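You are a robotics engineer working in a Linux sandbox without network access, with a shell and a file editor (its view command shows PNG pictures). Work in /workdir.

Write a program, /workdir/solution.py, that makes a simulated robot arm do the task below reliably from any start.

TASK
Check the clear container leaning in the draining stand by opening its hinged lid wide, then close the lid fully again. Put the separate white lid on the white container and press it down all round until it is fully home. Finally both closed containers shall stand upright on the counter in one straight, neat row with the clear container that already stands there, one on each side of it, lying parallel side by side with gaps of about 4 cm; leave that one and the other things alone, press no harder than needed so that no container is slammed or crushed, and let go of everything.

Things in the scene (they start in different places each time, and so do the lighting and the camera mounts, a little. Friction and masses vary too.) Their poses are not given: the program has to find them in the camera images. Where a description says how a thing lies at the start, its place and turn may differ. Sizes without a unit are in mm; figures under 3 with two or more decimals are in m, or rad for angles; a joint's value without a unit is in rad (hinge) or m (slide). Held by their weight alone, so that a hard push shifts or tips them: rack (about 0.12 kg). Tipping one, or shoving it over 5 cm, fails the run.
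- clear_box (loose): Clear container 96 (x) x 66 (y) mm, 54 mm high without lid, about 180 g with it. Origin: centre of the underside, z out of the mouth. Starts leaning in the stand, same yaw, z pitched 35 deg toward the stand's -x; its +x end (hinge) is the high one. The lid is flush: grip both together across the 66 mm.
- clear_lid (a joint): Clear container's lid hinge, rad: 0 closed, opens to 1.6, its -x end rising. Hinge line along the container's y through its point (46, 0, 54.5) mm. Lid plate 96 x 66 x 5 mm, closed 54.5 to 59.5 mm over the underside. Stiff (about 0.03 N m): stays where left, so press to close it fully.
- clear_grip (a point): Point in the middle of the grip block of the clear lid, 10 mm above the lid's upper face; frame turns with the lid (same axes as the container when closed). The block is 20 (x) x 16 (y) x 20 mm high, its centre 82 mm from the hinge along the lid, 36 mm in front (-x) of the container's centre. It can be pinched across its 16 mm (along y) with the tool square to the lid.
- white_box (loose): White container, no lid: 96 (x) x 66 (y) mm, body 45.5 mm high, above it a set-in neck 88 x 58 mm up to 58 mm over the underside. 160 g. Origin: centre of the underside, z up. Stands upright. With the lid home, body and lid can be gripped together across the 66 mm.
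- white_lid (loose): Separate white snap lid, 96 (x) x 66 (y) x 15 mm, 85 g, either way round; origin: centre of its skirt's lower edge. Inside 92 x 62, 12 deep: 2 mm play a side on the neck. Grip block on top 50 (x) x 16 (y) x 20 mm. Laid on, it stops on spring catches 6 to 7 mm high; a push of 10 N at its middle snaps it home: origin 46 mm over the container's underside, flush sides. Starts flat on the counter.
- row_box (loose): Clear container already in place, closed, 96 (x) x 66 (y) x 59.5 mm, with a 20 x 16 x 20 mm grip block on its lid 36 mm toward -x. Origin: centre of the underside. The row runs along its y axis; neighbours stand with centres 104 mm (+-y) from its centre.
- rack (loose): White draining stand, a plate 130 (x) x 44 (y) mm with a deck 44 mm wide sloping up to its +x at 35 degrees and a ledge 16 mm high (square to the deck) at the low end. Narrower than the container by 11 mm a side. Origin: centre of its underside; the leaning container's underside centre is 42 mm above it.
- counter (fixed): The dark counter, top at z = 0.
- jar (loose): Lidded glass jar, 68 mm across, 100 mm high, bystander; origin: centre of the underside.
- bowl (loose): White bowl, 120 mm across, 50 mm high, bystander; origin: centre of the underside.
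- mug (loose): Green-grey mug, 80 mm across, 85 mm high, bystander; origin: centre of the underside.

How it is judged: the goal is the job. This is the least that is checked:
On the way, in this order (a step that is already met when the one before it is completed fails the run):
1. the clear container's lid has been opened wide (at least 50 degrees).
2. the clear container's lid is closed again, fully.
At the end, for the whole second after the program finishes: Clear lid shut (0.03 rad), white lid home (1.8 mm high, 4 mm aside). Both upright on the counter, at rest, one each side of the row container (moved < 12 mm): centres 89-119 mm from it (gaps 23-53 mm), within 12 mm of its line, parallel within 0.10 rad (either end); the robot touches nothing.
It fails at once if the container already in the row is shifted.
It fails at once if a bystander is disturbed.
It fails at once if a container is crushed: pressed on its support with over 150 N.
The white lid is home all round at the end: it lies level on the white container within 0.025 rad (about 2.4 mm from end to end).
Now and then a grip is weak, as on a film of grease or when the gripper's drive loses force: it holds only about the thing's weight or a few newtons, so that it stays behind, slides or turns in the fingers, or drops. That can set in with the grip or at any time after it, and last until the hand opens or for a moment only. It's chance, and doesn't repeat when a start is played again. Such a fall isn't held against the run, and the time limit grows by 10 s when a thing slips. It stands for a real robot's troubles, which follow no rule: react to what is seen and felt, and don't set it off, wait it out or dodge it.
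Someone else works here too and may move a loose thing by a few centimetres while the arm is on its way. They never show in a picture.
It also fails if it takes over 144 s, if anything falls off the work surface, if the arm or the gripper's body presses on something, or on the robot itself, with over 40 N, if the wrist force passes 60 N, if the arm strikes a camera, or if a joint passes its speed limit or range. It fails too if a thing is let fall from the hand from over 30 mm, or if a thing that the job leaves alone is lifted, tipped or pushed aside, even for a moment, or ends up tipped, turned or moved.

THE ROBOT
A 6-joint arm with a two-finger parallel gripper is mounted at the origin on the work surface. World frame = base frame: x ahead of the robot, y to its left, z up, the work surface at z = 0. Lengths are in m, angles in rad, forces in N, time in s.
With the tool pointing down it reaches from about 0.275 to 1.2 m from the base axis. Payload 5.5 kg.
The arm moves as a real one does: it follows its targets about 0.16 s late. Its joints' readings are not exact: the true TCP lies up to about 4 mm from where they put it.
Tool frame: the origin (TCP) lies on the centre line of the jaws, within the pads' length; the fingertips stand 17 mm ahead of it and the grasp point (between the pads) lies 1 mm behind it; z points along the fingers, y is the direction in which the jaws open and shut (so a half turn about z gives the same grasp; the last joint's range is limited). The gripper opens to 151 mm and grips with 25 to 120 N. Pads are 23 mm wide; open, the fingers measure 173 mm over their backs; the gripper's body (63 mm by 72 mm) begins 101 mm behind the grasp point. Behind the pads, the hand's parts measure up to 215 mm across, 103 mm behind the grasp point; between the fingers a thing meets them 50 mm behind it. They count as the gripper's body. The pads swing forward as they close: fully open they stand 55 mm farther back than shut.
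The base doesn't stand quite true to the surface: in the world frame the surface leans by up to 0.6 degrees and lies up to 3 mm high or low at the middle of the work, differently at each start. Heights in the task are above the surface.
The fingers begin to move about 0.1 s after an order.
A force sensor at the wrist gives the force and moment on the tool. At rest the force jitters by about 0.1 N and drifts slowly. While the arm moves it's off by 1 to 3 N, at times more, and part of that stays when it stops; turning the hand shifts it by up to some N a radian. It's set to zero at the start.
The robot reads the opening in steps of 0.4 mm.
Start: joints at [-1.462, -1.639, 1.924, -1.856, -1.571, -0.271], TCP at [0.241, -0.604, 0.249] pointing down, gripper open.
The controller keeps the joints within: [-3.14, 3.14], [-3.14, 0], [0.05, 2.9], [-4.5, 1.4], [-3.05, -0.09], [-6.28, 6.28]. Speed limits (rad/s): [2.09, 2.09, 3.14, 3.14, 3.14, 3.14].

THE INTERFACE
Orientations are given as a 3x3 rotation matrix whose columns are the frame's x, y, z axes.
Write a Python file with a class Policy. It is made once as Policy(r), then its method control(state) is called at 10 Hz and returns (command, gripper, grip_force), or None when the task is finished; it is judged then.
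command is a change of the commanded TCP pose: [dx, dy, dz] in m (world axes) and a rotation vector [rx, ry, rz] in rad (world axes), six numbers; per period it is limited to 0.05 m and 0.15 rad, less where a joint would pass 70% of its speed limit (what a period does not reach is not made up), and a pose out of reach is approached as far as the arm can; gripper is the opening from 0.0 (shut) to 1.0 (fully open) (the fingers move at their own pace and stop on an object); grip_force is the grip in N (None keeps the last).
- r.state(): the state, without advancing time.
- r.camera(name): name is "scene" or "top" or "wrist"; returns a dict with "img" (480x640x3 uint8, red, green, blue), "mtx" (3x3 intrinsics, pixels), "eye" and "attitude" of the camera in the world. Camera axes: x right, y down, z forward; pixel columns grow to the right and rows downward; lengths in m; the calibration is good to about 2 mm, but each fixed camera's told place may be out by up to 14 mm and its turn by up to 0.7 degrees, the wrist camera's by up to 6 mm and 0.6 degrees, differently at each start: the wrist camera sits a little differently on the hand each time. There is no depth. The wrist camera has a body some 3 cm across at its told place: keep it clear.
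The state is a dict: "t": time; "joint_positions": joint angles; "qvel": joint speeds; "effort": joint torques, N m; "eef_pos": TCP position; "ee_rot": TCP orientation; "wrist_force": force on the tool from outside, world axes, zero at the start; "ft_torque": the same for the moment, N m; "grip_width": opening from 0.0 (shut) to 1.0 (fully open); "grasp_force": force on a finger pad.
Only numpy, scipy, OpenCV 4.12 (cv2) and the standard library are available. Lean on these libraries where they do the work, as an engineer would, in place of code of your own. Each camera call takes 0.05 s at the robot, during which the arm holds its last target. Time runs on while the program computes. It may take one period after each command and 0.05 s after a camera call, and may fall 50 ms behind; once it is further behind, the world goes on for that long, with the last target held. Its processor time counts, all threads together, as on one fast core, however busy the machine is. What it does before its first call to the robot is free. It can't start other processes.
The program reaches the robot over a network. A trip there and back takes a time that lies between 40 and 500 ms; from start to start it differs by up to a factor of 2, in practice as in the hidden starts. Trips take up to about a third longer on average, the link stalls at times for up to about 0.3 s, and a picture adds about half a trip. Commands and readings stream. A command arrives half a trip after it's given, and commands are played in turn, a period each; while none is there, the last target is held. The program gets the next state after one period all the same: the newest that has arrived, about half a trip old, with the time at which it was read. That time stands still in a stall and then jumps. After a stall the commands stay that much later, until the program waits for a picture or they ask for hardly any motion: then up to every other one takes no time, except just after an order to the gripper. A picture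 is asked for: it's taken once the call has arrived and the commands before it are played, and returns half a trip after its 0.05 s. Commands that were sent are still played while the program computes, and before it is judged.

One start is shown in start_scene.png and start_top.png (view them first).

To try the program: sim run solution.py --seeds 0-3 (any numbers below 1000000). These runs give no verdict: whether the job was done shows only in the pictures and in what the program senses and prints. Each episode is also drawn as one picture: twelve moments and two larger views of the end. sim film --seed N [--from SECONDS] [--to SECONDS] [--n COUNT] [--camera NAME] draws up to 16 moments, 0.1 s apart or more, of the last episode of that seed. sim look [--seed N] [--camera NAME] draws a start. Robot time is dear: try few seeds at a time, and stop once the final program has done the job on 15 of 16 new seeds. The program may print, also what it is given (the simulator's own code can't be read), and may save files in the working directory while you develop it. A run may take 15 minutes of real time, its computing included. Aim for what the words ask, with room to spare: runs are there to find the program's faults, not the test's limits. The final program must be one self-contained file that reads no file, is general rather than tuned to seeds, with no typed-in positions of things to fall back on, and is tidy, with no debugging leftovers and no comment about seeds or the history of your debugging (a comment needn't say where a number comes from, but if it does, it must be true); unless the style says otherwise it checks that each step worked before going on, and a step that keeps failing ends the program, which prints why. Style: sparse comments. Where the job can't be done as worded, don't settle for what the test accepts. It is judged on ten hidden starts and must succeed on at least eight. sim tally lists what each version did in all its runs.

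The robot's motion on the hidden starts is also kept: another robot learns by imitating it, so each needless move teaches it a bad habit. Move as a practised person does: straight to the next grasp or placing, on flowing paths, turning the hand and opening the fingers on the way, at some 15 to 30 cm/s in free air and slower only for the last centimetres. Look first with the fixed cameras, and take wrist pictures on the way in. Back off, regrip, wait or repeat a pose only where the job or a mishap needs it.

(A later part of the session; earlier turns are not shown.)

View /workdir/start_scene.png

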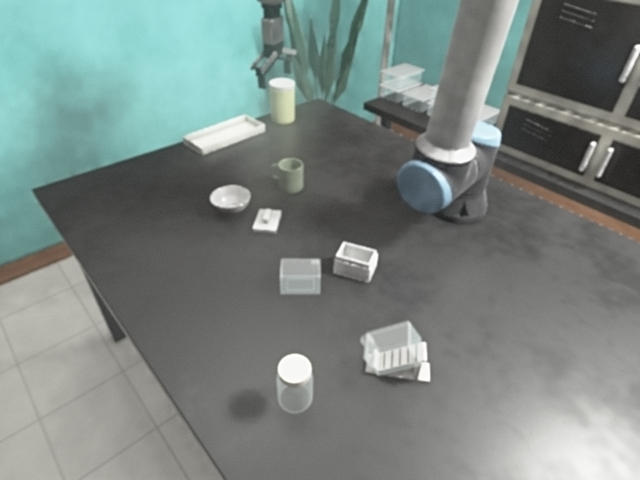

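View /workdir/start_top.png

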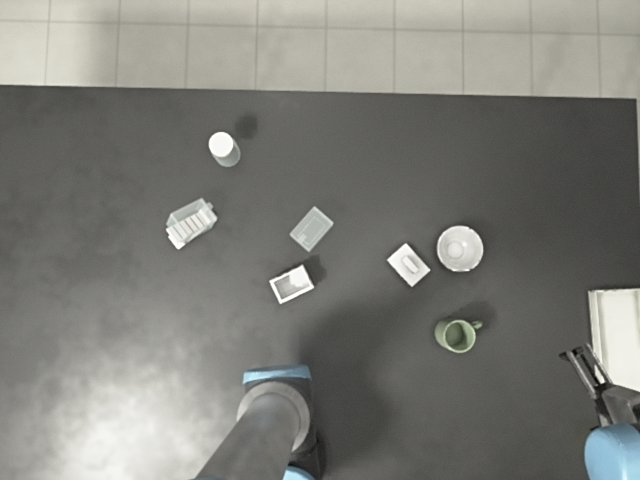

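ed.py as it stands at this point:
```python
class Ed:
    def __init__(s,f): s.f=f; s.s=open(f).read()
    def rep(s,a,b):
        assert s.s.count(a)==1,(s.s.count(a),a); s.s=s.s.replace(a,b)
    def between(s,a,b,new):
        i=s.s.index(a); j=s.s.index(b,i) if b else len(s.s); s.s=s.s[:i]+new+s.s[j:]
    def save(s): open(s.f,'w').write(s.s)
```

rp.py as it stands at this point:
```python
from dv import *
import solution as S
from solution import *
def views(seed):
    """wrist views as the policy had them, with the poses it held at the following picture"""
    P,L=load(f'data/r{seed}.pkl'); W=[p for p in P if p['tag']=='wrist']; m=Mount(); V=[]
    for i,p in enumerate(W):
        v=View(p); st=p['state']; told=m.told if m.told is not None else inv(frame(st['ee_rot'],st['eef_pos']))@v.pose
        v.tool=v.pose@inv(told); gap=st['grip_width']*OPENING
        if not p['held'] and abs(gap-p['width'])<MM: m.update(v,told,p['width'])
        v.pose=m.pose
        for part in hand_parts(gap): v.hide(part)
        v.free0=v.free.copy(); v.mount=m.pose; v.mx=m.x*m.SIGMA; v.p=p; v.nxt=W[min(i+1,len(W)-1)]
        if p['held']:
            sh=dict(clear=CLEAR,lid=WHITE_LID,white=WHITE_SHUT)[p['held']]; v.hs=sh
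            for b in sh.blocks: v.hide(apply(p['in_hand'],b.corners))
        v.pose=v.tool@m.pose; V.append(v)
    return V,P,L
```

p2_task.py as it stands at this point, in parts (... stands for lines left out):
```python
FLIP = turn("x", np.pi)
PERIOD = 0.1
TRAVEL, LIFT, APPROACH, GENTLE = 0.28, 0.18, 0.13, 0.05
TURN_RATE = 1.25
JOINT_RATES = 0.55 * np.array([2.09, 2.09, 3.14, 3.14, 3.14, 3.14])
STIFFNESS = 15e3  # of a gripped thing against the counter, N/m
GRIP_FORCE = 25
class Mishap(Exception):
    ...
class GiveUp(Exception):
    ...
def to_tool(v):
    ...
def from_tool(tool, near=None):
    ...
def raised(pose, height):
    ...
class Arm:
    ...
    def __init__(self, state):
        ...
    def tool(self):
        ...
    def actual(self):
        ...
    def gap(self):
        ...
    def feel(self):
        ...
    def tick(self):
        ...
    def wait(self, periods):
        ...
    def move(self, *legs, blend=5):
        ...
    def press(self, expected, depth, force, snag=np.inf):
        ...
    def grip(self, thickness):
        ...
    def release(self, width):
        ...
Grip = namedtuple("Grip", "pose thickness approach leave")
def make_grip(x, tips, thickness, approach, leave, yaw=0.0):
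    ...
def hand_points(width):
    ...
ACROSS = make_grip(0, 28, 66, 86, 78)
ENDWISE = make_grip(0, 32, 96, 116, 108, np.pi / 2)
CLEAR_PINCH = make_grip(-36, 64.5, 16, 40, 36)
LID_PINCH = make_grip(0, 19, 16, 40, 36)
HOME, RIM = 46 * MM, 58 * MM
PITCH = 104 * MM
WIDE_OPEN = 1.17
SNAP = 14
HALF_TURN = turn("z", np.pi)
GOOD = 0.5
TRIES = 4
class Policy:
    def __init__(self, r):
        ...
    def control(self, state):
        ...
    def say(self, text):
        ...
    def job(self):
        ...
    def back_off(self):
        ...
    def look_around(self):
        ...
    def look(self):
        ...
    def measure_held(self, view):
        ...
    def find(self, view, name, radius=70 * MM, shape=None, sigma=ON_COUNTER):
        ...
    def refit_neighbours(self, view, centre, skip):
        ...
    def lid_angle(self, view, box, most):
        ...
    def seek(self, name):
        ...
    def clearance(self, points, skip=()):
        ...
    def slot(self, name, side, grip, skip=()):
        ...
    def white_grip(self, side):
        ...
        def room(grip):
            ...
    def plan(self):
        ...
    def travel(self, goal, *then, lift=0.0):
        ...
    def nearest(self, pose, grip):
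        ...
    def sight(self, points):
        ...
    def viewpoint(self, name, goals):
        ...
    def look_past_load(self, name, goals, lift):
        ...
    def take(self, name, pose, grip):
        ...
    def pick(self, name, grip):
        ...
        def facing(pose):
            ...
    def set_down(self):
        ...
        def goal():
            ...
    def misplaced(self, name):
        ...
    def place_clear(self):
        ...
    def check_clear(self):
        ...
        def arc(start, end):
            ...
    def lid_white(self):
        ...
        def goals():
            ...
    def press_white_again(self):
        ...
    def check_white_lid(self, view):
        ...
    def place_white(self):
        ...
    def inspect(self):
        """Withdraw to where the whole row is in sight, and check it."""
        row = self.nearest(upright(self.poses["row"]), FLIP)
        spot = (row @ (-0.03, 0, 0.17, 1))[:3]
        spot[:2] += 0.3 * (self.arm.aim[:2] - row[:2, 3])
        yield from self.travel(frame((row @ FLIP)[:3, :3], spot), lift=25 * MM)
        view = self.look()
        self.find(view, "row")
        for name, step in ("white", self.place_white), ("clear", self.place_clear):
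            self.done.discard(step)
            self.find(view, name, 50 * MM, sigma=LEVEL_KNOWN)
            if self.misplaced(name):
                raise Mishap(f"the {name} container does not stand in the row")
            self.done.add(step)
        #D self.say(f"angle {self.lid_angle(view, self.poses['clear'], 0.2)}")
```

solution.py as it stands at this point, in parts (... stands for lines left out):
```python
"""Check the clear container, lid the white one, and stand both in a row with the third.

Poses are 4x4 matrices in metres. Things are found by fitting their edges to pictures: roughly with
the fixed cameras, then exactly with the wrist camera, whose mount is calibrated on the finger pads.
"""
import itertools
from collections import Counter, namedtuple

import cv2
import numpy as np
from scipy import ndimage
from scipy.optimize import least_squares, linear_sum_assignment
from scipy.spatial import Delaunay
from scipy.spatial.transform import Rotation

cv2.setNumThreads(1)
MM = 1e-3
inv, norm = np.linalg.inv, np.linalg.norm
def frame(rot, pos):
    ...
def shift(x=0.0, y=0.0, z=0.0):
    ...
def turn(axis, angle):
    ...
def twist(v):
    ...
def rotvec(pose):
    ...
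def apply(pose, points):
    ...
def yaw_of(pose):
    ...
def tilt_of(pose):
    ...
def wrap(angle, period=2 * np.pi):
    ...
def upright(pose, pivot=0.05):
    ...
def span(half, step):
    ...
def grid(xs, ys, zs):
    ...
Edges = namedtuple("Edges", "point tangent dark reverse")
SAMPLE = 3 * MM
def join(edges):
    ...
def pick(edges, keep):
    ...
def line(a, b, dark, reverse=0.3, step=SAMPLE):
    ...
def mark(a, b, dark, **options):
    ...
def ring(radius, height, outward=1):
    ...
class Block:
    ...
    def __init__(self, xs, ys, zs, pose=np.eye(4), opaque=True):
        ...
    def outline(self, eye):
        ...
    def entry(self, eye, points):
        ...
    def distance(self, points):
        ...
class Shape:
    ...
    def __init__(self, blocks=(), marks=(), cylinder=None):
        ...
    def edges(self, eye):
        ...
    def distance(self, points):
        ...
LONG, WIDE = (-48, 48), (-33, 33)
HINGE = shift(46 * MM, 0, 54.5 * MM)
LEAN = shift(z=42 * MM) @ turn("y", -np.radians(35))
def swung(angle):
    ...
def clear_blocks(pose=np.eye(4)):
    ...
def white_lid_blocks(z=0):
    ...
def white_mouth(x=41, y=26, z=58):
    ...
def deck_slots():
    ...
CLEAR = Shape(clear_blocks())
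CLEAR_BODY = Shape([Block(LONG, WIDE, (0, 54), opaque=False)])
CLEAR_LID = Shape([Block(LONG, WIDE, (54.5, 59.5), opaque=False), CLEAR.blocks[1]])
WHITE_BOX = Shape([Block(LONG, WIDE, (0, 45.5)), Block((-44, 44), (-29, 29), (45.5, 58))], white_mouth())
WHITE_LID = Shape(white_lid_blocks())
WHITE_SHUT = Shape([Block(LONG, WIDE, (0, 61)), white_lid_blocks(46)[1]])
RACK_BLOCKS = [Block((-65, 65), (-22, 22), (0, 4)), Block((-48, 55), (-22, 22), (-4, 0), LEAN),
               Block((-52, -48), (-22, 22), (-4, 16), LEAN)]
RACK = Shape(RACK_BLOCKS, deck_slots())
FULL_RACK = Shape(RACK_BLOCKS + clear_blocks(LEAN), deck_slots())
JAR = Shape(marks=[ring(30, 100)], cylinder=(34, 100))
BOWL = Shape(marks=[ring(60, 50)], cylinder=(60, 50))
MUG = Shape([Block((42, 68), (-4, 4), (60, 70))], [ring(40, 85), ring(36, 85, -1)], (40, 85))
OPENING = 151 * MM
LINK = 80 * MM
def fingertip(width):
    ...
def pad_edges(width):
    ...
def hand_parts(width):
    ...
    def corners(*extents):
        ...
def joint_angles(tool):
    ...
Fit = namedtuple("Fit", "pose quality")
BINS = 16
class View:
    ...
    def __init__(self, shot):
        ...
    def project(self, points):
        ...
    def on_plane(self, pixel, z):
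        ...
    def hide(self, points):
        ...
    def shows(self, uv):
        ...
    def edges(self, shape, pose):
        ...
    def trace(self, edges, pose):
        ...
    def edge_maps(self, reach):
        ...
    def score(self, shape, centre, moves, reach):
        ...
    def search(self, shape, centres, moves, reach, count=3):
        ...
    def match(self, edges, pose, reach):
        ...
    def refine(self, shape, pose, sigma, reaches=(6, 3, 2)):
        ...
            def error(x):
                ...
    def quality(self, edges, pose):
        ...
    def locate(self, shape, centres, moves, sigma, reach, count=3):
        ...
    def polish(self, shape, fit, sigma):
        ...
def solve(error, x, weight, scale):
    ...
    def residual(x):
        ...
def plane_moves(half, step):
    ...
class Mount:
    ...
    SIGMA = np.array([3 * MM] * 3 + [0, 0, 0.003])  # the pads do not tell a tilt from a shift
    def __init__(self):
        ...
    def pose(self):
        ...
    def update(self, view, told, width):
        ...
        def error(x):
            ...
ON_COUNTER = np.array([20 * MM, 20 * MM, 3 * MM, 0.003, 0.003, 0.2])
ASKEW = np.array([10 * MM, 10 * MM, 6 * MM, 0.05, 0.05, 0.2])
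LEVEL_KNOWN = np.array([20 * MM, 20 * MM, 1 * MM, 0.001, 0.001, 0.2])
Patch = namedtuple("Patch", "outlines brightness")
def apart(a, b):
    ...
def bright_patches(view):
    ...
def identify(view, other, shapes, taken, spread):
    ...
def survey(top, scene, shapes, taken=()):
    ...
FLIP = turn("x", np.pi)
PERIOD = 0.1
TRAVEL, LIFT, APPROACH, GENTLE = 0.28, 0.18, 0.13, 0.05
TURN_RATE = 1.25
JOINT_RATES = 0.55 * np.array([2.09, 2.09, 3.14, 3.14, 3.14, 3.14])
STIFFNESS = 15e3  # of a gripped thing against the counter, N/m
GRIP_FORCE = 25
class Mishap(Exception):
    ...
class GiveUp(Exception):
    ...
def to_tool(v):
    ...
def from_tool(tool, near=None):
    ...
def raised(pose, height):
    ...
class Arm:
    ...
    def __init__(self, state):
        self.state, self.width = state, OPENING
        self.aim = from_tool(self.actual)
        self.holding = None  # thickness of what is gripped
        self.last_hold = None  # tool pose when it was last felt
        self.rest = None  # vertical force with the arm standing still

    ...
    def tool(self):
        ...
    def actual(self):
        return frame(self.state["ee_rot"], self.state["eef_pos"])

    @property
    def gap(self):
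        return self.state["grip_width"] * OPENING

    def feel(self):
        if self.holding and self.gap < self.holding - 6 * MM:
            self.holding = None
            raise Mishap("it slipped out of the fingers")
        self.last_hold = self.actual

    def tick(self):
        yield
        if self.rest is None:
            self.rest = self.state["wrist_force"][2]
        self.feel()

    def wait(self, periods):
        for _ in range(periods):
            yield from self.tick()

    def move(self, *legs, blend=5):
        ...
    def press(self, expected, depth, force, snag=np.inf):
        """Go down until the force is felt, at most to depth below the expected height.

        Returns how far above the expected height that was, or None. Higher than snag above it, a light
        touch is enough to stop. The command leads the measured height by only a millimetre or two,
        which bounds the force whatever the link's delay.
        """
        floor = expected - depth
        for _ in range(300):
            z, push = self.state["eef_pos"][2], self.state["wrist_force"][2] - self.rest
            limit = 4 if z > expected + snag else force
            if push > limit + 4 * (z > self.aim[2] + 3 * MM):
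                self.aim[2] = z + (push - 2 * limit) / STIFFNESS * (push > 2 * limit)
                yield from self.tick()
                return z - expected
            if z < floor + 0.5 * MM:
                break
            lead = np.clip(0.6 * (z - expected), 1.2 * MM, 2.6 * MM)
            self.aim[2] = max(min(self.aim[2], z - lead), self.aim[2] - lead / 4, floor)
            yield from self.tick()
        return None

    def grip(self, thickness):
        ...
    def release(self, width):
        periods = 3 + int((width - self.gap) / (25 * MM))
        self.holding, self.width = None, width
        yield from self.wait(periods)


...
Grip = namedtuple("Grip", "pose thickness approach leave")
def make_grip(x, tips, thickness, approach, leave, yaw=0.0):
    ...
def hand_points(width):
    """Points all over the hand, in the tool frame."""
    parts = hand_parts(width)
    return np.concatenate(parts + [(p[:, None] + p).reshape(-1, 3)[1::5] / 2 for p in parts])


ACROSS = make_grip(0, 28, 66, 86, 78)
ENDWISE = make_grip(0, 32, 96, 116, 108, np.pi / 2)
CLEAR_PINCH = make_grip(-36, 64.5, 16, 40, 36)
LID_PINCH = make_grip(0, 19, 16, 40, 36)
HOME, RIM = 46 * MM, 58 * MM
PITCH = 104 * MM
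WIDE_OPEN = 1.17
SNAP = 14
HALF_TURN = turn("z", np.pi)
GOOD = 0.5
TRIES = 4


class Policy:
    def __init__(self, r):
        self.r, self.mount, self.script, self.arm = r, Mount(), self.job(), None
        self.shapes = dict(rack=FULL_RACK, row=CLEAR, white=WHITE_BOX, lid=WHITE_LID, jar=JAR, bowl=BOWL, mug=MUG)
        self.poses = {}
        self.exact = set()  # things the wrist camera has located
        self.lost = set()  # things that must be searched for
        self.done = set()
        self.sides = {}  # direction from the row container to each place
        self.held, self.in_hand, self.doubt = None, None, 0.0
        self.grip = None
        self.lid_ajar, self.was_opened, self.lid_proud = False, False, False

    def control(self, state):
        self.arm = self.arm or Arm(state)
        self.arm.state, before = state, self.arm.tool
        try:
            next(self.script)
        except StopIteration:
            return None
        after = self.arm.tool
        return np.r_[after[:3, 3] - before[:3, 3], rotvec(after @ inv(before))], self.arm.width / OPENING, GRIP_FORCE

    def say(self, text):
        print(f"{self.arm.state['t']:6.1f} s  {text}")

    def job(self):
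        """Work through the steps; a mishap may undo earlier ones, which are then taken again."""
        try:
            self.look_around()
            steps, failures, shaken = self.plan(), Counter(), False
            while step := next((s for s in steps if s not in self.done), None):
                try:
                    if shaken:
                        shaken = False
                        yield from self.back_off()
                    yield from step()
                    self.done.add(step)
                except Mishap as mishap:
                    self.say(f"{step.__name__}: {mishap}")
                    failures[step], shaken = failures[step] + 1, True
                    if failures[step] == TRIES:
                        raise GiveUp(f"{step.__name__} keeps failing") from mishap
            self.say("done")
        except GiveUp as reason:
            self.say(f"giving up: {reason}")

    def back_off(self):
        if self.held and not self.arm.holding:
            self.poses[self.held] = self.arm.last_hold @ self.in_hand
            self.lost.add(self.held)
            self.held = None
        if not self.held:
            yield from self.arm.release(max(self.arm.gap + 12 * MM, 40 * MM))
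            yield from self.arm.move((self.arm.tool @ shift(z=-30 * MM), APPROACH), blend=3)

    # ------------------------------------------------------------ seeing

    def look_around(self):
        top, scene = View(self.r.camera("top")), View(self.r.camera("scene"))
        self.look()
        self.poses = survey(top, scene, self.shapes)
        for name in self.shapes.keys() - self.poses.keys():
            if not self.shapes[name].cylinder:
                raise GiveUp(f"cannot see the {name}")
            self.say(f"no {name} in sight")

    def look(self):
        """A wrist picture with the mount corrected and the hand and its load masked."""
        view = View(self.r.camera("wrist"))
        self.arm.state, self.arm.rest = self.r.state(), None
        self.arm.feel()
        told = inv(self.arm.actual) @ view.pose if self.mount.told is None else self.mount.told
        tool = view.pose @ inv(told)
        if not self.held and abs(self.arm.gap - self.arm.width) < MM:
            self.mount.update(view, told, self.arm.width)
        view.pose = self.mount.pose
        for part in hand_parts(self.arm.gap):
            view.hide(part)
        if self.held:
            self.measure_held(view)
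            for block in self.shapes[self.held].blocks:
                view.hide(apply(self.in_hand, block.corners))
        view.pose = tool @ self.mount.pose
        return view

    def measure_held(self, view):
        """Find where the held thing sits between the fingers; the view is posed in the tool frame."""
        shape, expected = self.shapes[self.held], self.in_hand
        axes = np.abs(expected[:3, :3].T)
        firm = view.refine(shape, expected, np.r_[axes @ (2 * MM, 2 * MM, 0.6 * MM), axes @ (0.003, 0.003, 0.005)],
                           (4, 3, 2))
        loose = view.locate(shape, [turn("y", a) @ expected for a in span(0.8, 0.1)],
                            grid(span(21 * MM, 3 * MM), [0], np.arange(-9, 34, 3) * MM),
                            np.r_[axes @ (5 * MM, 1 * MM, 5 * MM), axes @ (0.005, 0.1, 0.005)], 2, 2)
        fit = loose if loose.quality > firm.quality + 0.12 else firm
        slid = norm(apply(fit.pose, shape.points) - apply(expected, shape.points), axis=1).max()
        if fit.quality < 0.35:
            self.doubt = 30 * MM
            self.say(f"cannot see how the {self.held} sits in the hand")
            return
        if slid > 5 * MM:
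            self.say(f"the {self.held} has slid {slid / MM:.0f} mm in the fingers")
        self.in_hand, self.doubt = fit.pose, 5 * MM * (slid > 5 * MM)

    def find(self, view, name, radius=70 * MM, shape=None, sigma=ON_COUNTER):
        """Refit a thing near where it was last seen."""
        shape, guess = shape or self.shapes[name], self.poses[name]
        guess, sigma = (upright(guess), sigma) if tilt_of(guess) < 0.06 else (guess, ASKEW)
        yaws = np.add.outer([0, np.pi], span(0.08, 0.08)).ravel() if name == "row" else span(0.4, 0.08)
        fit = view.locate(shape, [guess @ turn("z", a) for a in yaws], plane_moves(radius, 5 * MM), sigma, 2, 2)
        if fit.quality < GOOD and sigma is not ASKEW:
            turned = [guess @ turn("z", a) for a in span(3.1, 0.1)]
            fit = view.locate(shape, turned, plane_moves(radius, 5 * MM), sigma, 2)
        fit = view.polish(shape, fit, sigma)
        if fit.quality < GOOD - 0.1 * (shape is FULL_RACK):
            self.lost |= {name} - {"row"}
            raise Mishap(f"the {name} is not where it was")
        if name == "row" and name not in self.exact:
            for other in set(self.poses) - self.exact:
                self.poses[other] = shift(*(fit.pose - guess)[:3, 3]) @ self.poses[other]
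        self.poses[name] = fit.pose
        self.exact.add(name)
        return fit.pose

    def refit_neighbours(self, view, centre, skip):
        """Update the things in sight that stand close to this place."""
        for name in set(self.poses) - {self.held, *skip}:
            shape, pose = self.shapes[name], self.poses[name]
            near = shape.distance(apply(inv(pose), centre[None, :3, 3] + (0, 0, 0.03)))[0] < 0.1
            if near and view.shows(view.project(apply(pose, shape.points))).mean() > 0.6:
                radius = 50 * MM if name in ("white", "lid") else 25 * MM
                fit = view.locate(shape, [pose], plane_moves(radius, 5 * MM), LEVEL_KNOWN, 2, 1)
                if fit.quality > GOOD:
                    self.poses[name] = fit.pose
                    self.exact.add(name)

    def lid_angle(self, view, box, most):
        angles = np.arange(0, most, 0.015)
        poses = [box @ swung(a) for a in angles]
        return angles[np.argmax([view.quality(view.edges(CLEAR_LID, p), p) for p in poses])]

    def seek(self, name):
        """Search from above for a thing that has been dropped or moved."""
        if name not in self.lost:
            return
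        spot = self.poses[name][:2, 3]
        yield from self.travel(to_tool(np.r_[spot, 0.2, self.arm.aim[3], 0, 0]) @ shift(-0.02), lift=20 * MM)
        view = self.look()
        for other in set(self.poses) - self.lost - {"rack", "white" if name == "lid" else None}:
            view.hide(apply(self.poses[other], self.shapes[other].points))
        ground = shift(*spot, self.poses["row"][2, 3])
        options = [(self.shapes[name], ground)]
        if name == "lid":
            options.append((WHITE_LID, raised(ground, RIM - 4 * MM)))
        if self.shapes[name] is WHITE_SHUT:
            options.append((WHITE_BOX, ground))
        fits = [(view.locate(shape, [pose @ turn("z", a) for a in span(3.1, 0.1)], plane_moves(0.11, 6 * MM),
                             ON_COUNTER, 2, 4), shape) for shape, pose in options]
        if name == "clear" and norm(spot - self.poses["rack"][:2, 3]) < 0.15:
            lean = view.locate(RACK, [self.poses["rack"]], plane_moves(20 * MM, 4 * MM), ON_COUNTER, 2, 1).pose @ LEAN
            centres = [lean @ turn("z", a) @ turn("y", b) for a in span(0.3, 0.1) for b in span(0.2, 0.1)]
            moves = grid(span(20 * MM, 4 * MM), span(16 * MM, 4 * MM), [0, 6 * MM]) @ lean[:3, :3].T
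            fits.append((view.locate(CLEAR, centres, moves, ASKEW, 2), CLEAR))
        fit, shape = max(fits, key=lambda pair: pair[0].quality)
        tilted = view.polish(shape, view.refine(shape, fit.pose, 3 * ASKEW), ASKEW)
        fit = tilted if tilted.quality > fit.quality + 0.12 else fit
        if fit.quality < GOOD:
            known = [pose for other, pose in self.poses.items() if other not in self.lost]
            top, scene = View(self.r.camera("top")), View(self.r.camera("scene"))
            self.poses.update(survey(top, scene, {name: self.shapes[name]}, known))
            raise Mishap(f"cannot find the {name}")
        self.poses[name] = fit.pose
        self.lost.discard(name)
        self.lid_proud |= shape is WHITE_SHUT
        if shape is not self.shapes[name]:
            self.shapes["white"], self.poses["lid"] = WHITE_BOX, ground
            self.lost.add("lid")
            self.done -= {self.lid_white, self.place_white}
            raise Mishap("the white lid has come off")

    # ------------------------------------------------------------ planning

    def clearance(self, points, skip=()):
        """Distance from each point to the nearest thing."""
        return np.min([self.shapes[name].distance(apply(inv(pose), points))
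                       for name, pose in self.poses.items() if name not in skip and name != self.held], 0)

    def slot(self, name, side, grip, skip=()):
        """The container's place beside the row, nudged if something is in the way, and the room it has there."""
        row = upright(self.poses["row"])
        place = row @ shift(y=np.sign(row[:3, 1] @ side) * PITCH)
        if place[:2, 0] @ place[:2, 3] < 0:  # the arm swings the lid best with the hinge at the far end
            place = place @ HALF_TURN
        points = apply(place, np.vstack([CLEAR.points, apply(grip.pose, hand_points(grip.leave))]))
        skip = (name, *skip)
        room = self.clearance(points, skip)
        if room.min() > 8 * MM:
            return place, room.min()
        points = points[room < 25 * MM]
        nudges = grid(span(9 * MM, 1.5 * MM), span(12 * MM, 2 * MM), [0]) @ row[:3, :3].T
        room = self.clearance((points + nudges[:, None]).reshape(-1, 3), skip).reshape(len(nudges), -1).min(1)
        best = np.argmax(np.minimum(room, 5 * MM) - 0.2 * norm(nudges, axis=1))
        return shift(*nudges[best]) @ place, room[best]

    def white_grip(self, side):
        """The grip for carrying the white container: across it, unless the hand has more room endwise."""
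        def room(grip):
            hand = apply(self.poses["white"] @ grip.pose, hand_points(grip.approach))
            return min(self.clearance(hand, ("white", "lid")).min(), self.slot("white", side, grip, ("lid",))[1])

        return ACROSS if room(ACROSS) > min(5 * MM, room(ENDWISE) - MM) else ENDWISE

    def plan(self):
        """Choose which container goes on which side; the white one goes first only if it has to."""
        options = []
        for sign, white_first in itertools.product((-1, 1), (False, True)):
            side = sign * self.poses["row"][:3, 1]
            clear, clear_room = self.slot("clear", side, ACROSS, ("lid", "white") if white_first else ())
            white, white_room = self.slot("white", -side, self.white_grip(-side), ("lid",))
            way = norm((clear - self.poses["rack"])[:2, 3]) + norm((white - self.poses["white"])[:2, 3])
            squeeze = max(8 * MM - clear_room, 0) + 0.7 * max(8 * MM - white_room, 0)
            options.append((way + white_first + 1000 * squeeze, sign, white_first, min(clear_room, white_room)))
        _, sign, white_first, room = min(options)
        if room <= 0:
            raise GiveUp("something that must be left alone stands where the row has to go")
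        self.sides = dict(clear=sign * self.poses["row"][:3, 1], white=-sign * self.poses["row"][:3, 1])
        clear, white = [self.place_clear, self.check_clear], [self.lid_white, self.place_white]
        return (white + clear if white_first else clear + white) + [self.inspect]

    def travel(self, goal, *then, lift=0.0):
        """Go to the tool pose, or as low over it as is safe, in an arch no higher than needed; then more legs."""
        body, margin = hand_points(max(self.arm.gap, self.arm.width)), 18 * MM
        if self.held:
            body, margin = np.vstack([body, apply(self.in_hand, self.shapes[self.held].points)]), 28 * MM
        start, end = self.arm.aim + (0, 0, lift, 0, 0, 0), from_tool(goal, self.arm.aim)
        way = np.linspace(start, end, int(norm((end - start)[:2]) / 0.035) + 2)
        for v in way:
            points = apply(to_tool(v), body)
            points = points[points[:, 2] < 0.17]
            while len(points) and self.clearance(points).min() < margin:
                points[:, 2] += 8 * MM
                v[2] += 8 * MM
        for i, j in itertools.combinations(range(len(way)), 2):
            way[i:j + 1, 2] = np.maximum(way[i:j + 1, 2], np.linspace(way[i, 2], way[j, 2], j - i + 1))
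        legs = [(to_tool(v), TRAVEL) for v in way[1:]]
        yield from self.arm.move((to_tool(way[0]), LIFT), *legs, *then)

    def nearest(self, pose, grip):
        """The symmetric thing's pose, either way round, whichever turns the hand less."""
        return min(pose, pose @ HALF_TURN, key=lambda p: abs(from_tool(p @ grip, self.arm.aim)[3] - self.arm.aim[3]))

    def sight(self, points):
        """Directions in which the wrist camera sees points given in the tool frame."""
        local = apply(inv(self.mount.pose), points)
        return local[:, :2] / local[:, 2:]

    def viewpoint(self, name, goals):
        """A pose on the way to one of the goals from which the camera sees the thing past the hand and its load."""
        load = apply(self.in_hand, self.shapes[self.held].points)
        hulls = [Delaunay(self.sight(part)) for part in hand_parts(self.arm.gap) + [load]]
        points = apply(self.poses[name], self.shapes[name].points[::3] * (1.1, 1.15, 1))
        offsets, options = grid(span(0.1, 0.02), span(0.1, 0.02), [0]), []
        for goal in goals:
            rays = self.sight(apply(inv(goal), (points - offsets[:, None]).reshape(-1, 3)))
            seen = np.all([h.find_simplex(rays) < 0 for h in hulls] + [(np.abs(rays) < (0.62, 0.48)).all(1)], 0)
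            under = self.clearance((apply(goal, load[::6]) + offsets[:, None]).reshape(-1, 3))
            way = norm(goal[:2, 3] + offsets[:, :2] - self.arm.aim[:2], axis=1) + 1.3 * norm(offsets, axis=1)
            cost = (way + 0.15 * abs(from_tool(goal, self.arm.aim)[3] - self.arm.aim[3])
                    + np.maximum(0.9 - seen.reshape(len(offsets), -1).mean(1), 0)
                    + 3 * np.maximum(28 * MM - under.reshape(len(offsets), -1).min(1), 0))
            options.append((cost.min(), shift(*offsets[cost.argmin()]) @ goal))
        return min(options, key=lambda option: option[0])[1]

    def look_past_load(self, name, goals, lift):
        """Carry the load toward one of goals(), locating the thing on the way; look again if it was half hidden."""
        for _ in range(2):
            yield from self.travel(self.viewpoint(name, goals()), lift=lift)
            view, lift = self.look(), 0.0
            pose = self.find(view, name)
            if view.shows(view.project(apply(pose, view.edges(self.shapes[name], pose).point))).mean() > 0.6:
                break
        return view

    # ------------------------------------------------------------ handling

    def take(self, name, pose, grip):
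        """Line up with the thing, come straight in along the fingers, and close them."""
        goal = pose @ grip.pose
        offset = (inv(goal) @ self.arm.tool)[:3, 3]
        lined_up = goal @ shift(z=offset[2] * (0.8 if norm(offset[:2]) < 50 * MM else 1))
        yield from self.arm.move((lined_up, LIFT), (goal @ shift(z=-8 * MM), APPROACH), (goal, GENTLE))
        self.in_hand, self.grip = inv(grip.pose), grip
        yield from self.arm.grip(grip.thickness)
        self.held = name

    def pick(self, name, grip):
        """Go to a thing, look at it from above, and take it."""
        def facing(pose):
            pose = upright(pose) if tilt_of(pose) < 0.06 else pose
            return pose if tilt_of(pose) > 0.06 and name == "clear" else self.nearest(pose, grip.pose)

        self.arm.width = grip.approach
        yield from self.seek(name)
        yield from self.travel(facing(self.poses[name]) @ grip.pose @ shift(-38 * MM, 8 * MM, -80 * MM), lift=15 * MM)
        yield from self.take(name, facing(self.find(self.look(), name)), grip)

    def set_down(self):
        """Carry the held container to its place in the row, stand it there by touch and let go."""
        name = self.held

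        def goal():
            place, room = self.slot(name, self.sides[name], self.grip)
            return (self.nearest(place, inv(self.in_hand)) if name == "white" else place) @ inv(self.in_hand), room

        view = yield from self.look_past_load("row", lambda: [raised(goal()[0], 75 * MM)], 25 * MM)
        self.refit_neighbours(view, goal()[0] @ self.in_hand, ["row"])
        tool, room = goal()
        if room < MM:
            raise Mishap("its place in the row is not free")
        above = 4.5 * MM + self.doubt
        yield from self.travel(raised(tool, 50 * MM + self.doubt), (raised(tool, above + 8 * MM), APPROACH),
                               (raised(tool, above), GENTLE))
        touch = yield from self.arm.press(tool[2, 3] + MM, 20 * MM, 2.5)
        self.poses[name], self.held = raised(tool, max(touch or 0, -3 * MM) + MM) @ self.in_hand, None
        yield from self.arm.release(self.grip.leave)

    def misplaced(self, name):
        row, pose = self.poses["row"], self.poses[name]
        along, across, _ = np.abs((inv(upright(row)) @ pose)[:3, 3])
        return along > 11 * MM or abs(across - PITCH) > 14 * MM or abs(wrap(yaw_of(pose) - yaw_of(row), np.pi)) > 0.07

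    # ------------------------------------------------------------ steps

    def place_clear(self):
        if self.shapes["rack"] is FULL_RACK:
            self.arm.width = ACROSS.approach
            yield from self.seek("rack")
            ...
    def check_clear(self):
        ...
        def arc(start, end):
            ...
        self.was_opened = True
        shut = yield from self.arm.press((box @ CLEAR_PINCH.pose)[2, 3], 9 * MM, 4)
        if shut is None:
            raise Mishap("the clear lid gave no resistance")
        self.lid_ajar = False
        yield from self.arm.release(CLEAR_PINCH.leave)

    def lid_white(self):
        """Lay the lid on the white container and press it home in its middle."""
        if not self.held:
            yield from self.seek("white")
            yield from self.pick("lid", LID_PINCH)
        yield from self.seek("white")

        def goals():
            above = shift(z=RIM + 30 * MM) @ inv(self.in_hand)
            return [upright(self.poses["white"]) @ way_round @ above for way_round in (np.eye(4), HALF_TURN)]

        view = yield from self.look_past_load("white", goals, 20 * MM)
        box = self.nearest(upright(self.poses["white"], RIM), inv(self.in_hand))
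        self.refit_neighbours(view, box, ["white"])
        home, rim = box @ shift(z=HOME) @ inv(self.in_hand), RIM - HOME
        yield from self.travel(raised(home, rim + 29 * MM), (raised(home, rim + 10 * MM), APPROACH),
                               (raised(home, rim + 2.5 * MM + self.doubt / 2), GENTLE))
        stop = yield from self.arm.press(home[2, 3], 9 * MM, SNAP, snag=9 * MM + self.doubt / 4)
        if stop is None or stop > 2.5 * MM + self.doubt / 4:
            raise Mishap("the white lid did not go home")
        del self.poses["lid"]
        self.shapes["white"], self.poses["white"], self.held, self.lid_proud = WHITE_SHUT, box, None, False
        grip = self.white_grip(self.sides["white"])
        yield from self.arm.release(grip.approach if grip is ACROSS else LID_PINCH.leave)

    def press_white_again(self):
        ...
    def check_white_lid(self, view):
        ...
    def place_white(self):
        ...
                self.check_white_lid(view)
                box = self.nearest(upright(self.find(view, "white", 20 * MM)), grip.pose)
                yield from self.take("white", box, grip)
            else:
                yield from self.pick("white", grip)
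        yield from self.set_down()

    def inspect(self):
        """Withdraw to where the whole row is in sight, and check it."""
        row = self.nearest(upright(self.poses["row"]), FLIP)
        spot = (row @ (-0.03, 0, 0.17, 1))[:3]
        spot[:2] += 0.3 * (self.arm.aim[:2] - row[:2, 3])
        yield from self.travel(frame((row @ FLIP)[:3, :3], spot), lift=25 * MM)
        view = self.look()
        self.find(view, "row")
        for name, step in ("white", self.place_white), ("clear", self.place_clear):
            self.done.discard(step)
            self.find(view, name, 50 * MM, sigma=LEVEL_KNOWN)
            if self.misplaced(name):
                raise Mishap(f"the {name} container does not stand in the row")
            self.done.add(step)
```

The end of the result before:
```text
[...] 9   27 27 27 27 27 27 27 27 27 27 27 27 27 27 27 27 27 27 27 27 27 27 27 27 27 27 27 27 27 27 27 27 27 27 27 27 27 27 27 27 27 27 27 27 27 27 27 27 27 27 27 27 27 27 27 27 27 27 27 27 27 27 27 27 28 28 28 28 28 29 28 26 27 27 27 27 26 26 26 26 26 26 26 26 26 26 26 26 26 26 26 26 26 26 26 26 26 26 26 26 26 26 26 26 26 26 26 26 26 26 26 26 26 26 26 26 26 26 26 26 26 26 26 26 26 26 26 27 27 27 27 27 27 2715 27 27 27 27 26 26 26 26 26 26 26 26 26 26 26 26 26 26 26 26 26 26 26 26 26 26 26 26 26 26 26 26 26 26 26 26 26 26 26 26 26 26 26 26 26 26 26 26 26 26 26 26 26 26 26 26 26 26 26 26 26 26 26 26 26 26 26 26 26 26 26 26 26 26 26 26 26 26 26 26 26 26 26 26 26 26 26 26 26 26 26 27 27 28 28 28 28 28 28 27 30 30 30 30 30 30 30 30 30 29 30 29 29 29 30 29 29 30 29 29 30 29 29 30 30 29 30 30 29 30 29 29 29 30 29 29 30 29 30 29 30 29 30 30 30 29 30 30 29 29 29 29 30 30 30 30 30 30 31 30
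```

```bash
cd /workdir && cp p2_task.py p2_old.py && python3 - <<'P'
from ed import Ed
e=Ed('p2_task.py')
e.rep('''        self.rest = None  # vertical force with the arm standing still
''','''        self.squeeze = None  # pad force when it was last seen
        self.rest = None  # vertical force with the arm standing still
''')
e.between('    def feel(self):','    def tick(self)','''    def feel(self):
        squeeze, self.squeeze = self.squeeze, None
        if self.holding and self.gap < self.holding - 6 * MM:
            self.holding = None
            raise Mishap("it slipped out of the fingers")
        self.last_hold = self.actual
        if squeeze and abs(self.state["grasp_force"] - squeeze) > 2:
            raise Mishap("the grip gave")
        self.squeeze = squeeze

''')
e.rep('''        floor = expected - depth
''','''        floor, self.squeeze = expected - depth, None
''')
e.rep('''        self.holding, self.width = None, width
''','''        self.holding, self.squeeze, self.width = None, None, width
''')
e.rep('TRIES = 4','TRIES = 6')
e.rep('self.lid_ajar, self.was_opened, self.lid_proud = False, False, False','self.lid_ajar, self.was_opened, self.snagged = False, False, False')
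e.between('    def back_off(self):','    # ------------------------------------------------------------ seeing','''    def back_off(self):
        """Free the hand after a mishap, unless it still has its load."""
        arm = self.arm
        if self.held and arm.holding:
            return
        if self.held:
            self.poses[self.held] = arm.last_hold @ self.in_hand
            self.lost.add(self.held)
            if self.held == "white":  # a fall may have jolted its lid up
                self.done.discard(self.lid_white)
            self.held, arm.width = None, self.grip.approach
        elif arm.width == 0:
            yield from arm.release(max(arm.gap + 12 * MM, 40 * MM))
        rise = 30 * MM + max(arm.actual[2, 3] - arm.aim[2], 0)
        yield from arm.move((arm.tool @ shift(z=-rise), TRAVEL), blend=3)

''')
e.between('            steps, failures, shaken =','            self.say("done")','''            steps, failures = self.plan(), Counter()
            while step := next((s for s in steps if s not in self.done), None):
                try:
                    yield from step()
                    self.done.add(step)
                except Mishap as mishap:
                    self.say(f"{step.__name__}: {mishap}")
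                    with suppress(Mishap):
                        yield from self.back_off()
                    failures[step] += 1
                    if failures[step] == TRIES:
                        raise GiveUp(f"{step.__name__} keeps failing") from mishap
''')
e.rep('''        view = View(self.r.camera("wrist"))
        self.arm.state, self.arm.rest''','''        self.arm.squeeze = self.held and self.arm.state["grasp_force"]
        view = View(self.r.camera("wrist"))
        self.arm.state, self.arm.rest''')
e.between('        firm = view.refine(shape, expected','        if fit.quality < 0.35:','''
        def sigma(along, about):
            return np.r_[axes @ along * MM, axes @ about]

        tight, sliding = sigma((2, 2, 0.6), (0.003, 0.003, 0.005)), sigma((3, 1, 3), (0.003, 0.003, 0.005))
        moves = grid(span(21 * MM, 3 * MM), [0], np.arange(-9, 34, 3) * MM)
        firm = view.refine(shape, expected, tight, (4, 3, 2))
        moved = view.polish(shape, view.locate(shape, [expected], moves, sliding, 1), sliding)
        turned = view.locate(shape, [turn("y", a) @ expected for a in span(0.8, 0.1)], moves,
                             sigma((5, 1, 5), (0.005, 0.1, 0.005)), 2, 2)
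        fit = max((firm, 0), (moved, 0.05), (turned, 0.13), key=lambda pair: pair[0].quality - pair[1])[0]
        slid = norm(apply(fit.pose, shape.points) - apply(expected, shape.points), axis=1).max()
        #D self.say("held " + " | ".join(f"{f.quality:.2f} {(inv(expected) @ f.pose)[:3, 3] / MM} {rotvec(inv(expected) @ f.pose)[1]:.3f}" for f in (firm, moved, turned)))
''')
e.rep('''        self.lid_proud |= shape is WHITE_SHUT
''','')
e.rep('''        best = np.argmax(np.minimum(room, 5 * MM) - 0.2 * norm(nudges, axis=1))''',
'''        best = np.argmax(np.minimum(room, 5 * MM) - 0.2 * norm(nudges, axis=1) - (room < 1.5 * MM))''')
e.between('    def lid_white(self):','    def inspect(self):','''    def lay_white_lid(self):
        """Lay the lid on the white container and press it home in its middle."""
        if not self.held:
            yield from self.pick("lid", LID_PINCH)
            self.snagged = False
        yield from self.seek("white")

        def goals():
            above = shift(z=RIM + 30 * MM) @ inv(self.in_hand)
            return [upright(self.poses["white"]) @ way_round @ above for way_round in (np.eye(4), HALF_TURN)]

        view = yield from self.look_past_load("white", goals, 20 * MM)
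        box = self.nearest(upright(self.poses["white"], RIM), inv(self.in_hand))
        self.refit_neighbours(view, box, ["white"])
        home, rim = box @ shift(z=HOME) @ inv(self.in_hand), RIM - HOME
        yield from self.travel(raised(home, rim + 29 * MM), (raised(home, rim + 10 * MM), APPROACH),
                               (raised(home, rim + 2.5 * MM + self.doubt / 2), GENTLE))
        snag = np.inf if self.snagged else 9 * MM + self.doubt / 4
        stop = yield from self.arm.press(home[2, 3], 9 * MM, SNAP, snag)
        #D self.say(f"home {stop and stop / MM}")
        if stop is None or stop > snag:
            self.snagged = True
            raise Mishap("the white lid did not slip over the neck")
        del self.poses["lid"]
        self.shapes["white"], self.poses["white"], self.held = WHITE_SHUT, box, None

    def press_white_again(self):
        """Seat a lid that is on the container but may not be home."""
        yield from self.pick("white", LID_PINCH._replace(pose=shift(z=HOME) @ LID_PINCH.pose))
        self.held = None
        stop = yield from self.arm.press(self.arm.aim[2], 13 * MM, SNAP)
        if stop is None:
            raise Mishap("the white lid gave no resistance")
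        self.poses["white"] = raised(upright(self.poses["white"]), stop + MM)

    def lid_white(self):
        """Get the lid home, let go of it, and see that it lies level and flush."""
        yield from self.seek("white")
        yield from self.press_white_again() if self.shapes["white"] is WHITE_SHUT else self.lay_white_lid()
        across = self.white_grip(self.sides["white"]) is ACROSS
        yield from self.arm.release(ACROSS.approach if across else LID_PINCH.leave)
        view, home = self.look(), upright(self.poses["white"]) @ shift(z=HOME)
        lid = view.refine(WHITE_LID, home, ASKEW, (4, 3, 2))
        if lid.quality < GOOD + 0.2:
            poses = [home @ turn("x", a) @ turn("y", b) for a in span(0.2, 0.1) for b in span(0.2, 0.1)]
            moves = grid(span(9 * MM, 3 * MM), span(9 * MM, 3 * MM), np.arange(0, 13, 3) * MM)
            lid = max(lid, view.locate(WHITE_LID, poses, moves, ASKEW, 2), key=lambda fit: fit.quality)
        height, tilt = lid.pose[2, 3] - home[2, 3], tilt_of(lid.pose)
        #D self.say(f"  lid check {lid.quality:.2f} {(inv(home) @ lid.pose)[:3, 3] / MM} {rotvec(inv(home) @ lid.pose)}")
        if height > 9 * MM or tilt > 0.1:
            self.shapes["white"], self.poses["lid"] = WHITE_BOX, lid.pose
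            raise Mishap("the white lid is caught on the rim")
        if height > 3 * MM or tilt > 0.03:
            raise Mishap("the white lid is not home all round")
        self.find(view, "white", 20 * MM)

    def place_white(self):
        if not self.held:
            grip = self.white_grip(self.sides["white"])
            offset = (inv(self.poses["white"]) @ self.arm.tool)[:3, 3]
            if grip is ACROSS and self.arm.width == grip.approach and norm(offset) < 0.1:  # still astride its lid
                yield from self.take("white", self.nearest(upright(self.poses["white"]), grip.pose), grip)
            else:
                yield from self.pick("white", grip)
        yield from self.set_down()

''')
e.between('''        #D self.say(f"angle {self.lid_angle(view, self.poses['clear'], 0.2)}")''',None,'''        #D self.say(f"angle {self.lid_angle(view, self.poses['clear'], 0.3)}")
        if self.lid_angle(view, self.poses["clear"], 0.3) > 0.05:
            self.lid_ajar = True
            self.done.discard(self.check_clear)
            raise Mishap("the clear lid is not shut")
''')
e.rep('''        if room < MM:
            raise Mishap("its place in the row is not free")
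''','''        if room < MM:
            raise Mishap("its place in the row is not free")
        along, across = self.offset_in_row(tool @ self.in_hand)
        if np.hypot(along, across) > MM:
            self.say(f"something is in the way: the {name} goes {np.hypot(along, across) / MM:.0f} mm off its place")
''')
e.between('    def misplaced(self, name):','    # ------------------------------------------------------------ steps','''    def offset_in_row(self, pose):
        """How far a container is off the row's line, and off the wanted spacing."""
        return np.abs(np.abs((inv(upright(self.poses["row"])) @ pose)[:2, 3]) - (0, PITCH))

    def misplaced(self, name):
        along, across = self.offset_in_row(self.poses[name])
        skew = wrap(yaw_of(self.poses[name]) - yaw_of(self.poses["row"]), np.pi)
        #D self.say(f"  {name} in row: {along / MM:.1f} {across / MM:.1f} {skew:.3f}")
        return along > 11 * MM or across > 14 * MM or abs(skew) > 0.07

''')
e.save()
e=Ed('p1_vision.py'); e.rep('from collections import Counter, namedtuple\n','from collections import Counter, namedtuple\nfrom contextlib import suppress\n'); e.rep('from scipy import ndimage\n',''); e.save()
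P
grep -n ndimage p1_vision.py p2_task.py; cat p1_vision.py p2_task.py | sed "s/#D //" > solution.py
cat > t21.py <<'P'
from rp import *
import sys,types
np.set_printoptions(precision=1,suppress=True)
for seed in [1,2,3,4,5,6,7,8,9,10,11,13,16,125]:
    V,P,L=views(seed)
    for i,v in enumerate(V):
        p=v.p
        if not p['held']: continue
        pol=S.Policy(None); pol.held=p['held']; pol.shapes[p['held']]=v.hs; pol.in_hand=p['in_hand']; pol.say=lambda t:print(seed,i,p['held'],'%.1f'%p['state']['grasp_force'],t)
        v.free=v.free0; v.pose=v.mount; t=time.process_time(); pol.measure_held(v)
    # lid check quality after release
print(time.process_time()-t)
P
python3 t21.py
```

```text
1 2 clear 31.8 held 0.61 [-1.5  0.4 -2.8] 0.000 | 0.62 [-1.6  0.3 -3.2] -0.001 | 0.63 [-1.5  0.2 -3.5] -0.013
1 5 lid 25.6 held 0.81 [-0.1  0.6 -1. ] -0.000 | 0.81 [-0.1  0.6 -1.2] -0.000 | 0.81 [-0.1  0.6 -1.2] -0.001
1 6 lid 25.9 held 0.56 [ 0.4 -0.4  0.9] -0.001 | 0.62 [ 4.7 -0.4  0.5] -0.004 | 0.85 [ 2.8 -0.4 -0.2] -0.096
1 6 lid 25.9 the lid has slid 6 mm in the fingers
1 8 white 27.7 held 0.79 [ 0.8  0.5 -0.6] -0.011 | 0.79 [ 0.8  0.5 -0.7] -0.011 | 0.79 [ 1.   0.5 -0.6] -0.014
2 2 clear 27.4 held 0.63 [-0.2  0.3 -0.5] 0.000 | 0.63 [-0.3  0.3 -0.5] 0.000 | 0.63 [-0.2  0.2 -0.6] -0.004
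2 5 lid 25.4 held 0.92 [ 0.1  0.7 -1.7] 0.003 | 0.93 [ 0.   0.6 -2.1] 0.003 | 0.93 [-0.   0.6 -2.2] 0.009
2 7 white 27.7 held 0.80 [-0.1  0.5 -1. ] -0.002 | 0.81 [-0.1  0.4 -1.1] -0.002 | 0.80 [-0.1  0.5 -1.1] -0.003
3 2 clear 27.4 held 0.54 [ 0.5  0.3 -0. ] -0.001 | 0.53 [ 0.5  0.2 -0.1] -0.001 | 0.56 [ 0.6  0.3 -0.3] -0.015
3 5 lid 25.0 held 0.77 [ 0.4  0.9 -0.7] -0.001 | 0.76 [ 0.4  0.9 -0.9] -0.000 | 0.78 [-2.3  0.9  3.3] 0.176
3 7 white 27.7 held 0.72 [ 0.3  0.6 -1.1] -0.009 | 0.71 [ 0.2  0.5 -1.3] -0.008 | 0.73 [ 0.3  0.6 -1.3] -0.012
4 2 clear 29.3 held 0.40 [-3.   0.3 -1.4] 0.002 | 0.57 [-3.5  0.5 -4.6] -0.000 | 0.60 [-3.7  0.5 -3.1] 0.051
4 2 clear 29.3 the clear has slid 6 mm in the fingers
4 3 clear 29.3 held 0.60 [-0.  -0.   0.2] -0.000 | 0.60 [-0.   0.   0.2] 0.000 | 0.60 [-0.   0.   0.3] 0.000
4 8 lid 24.6 held 0.79 [ 0.7 -0.7  0.4] -0.004 | 0.78 [ 0.7 -0.7  0.7] -0.000 | 0.79 [ 0.7 -0.7  4.3] 0.153
4 10 white 27.6 held 0.79 [-0.2  0.4 -0.6] 0.006 | 0.79 [-0.3  0.4 -0.7] 0.006 | 0.80 [-0.3  0.5 -0.7] 0.007
5 2 clear 27.4 held 0.55 [ 0.1  0.4 -0.1] -0.001 | 0.50 [-0.2  0.2 -2.5] 0.001 | 0.53 [ 0.2  0.3 -0.2] -0.012
5 5 lid 25.2 held 0.84 [-0.   0.4 -1.2] -0.002 | 0.85 [-0.1  0.3 -1.4] -0.001 | 0.84 [-0.   0.3 -1.4] -0.004
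5 7 white 29.7 held 0.75 [-0.3  0.4 -0.9] 0.003 | 0.75 [-0.4  0.4 -1.1] 0.003 | 0.76 [-0.3  0.5 -1. ] 0.004
6 2 clear 27.4 held 0.56 [ 0.3  0.  -0.7] 0.001 | 0.56 [ 0.2  0.  -0.9] 0.001 | 0.56 [ 0.2  0.  -0.8] 0.003
6 5 lid 25.6 held 0.74 [ 0.5  0.3 -0.9] 0.002 | 0.75 [ 0.4  0.3 -1.2] 0.002 | 0.79 [-2.4  0.4  2. ] 0.174
6 7 white 30.1 held 0.75 [-0.2  0.4 -0.8] 0.004 | 0.75 [-0.3  0.3 -0.8] 0.004 | 0.75 [-0.3  0.3 -1.1] 0.005
7 2 clear 27.3 held 0.60 [ 0.5  0.4 -0.3] 0.000 | 0.62 [ 0.4  0.3 -0.3] -0.000 | 0.61 [ 0.4  0.4 -0.3] 0.000
7 5 lid 25.6 held 0.88 [-0.9  0.5 -2.2] -0.000 | 0.88 [-0.9  0.4 -2.5] -0.000 | 0.80 [-1.   0.4  1.6] 0.173
7 7 white 27.6 held 0.72 [-0.1  0.6 -0.6] 0.009 | 0.72 [-0.2  0.6 -0.8] 0.009 | 0.73 [-0.2  0.6 -0.6] 0.014
8 2 clear 27.3 held 0.55 [ 0.5  0.  -0.3] -0.001 | 0.55 [ 0.4 -0.  -0.3] -0.001 | 0.50 [ 1.5 -0.  -6.8] -0.169
8 5 lid 25.8 held 0.83 [-0.2  0.2 -1.4] -0.003 | 0.83 [-0.3  0.2 -1.7] -0.002 | 0.84 [-0.2  0.2 -1.6] -0.006
8 7 white 29.2 held 0.71 [-0.3  0.4 -1.5] 0.001 | 0.72 [-0.4  0.3 -1.8] 0.001 | 0.74 [-0.6  0.2 -1.9] 0.003
9 2 clear 27.4 held 0.56 [-0.5  0.4  0.1] -0.001 | 0.54 [-0.8  0.2 -1.9] -0.002 | 0.56 [-0.1  0.4 -0.1] -0.039
9 5 lid 25.6 held 0.86 [-1.4  0.4 -1.3] -0.003 | 0.88 [-1.6  0.3 -2.1] -0.005 | 0.88 [-1.3  0.3 -1.9] -0.017
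9 7 white 29.5 held 0.68 [-0.6  0.  -1.1] -0.002 | 0.69 [-0.7  0.  -1.3] -0.003 | 0.70 [-0.6 -0.  -1.4] -0.003
10 4 clear 28.0 held 0.59 [ 0.2  0.1 -0.2] -0.001 | 0.59 [ 0.2  0.1 -0.3] -0.001 | 0.60 [ 0.3  0.  -0.5] -0.007
10 7 lid 25.5 held 0.77 [-0.6  0.6 -2. ] 0.001 | 0.76 [-0.7  0.5 -2.5] 0.001 | 0.80 [-0.7  0.4  1.5] 0.181
10 9 white 29.1 held 0.76 [-0.4  0.2 -1.1] 0.005 | 0.76 [-0.4  0.2 -1.4] 0.004 | 0.77 [-0.4  0.2 -1.3] 0.006
11 2 clear 27.3 held 0.61 [-0.4  0.5 -0.5] 0.000 | 0.61 [-0.4  0.5 -0.7] 0.000 | 0.63 [-0.4  0.7 -0.6] 0.001
11 6 lid 25.4 held 0.79 [-1.2  0.1 -3.8] 0.003 | 0.84 [-1.5 -0.1 -5.4] 0.003 | 0.80 [-1.7 -0.1 -1. ] 0.189
11 6 lid 25.4 the lid has slid 6 mm in the fingers
11 8 white 29.5 held 0.72 [-0.6  0.5 -0.7] 0.009 | 0.72 [-0.6  0.5 -0.8] 0.009 | 0.75 [-0.7  0.5 -0.6] 0.017
13 2 clear 27.4 held 0.63 [-0.5  0.4  0. ] -0.000 | 0.63 [-0.5  0.4  0.1] -0.001 | 0.64 [-0.4  0.4 -0. ] -0.004
13 5 lid 25.5 held 0.90 [-0.5  0.6 -1.1] 0.003 | 0.91 [-0.5  0.5 -1.3] 0.003 | 0.79 [-0.7  0.6  2.4] 0.170
13 8 lid 25.5 held 0.93 [-0.8  0.6 -1.2] 0.000 | 0.93 [-0.8  0.6 -1.2] -0.000 | 0.93 [-0.8  0.6 -1.3] 0.001
13 10 white 29.4 held 0.81 [-0.3  0.6 -0.8] -0.001 | 0.82 [-0.3  0.5 -0.9] -0.000 | 0.82 [-0.3  0.5 -1. ] -0.001
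16 2 clear 27.4 held 0.55 [0.5 0.2 0.3] -0.001 | 0.52 [ 0.2  0.1 -1.9] 0.000 | 0.57 [0.6 0.2 0.1] -0.017
16 5 lid 25.5 held 0.91 [ 0.2  0.4 -0.7] 0.003 | 0.91 [ 0.2  0.4 -0.8] 0.003 | 0.91 [ 0.1  0.4 -0.9] 0.009
16 7 white 0.0 held 0.04 [-1.2  0.7 -0. ] 0.001 | 0.17 [23.2  0.4 -9. ] -0.000 | 0.31 [ 4.5 -0.7 -7.9] 0.353
16 7 white 0.0 cannot see how the white sits in the hand
125 4 clear 27.4 held 0.43 [ 1.3 -0.1  0.7] -0.000 | 0.45 [ 0.7  0.2 -2.9] -0.000 | 0.51 [ 3.3  0.3 -3.3] -0.208
125 7 lid 30.3 held 0.89 [ 0.7  0.2 -0.9] 0.002 | 0.89 [ 0.6  0.2 -1. ] 0.003 | 0.90 [ 0.5  0.1 -1.2] 0.008
125 8 lid 30.3 held 0.64 [ 0.4  0.9 -0.4] 0.000 | 0.70 [-0.4 -0.2 -4.5] 0.006 | 0.75 [-3.1 -0.3 -2.5] 0.168
125 9 lid 30.1 held 0.74 [-0.1 -0.3 -1.4] -0.002 | 0.54 [-4.   0.1 -8.4] -0.001 | 0.79 [-2.8 -0.2  2. ] 0.165
125 10 lid 30.1 held 0.77 [-0.1 -0.3 -0.9] 0.001 | 0.77 [-0.2 -0.3 -1.2] 0.001 | 0.79 [-2.9 -0.3  1.9] 0.166
0.15674777700000142
```

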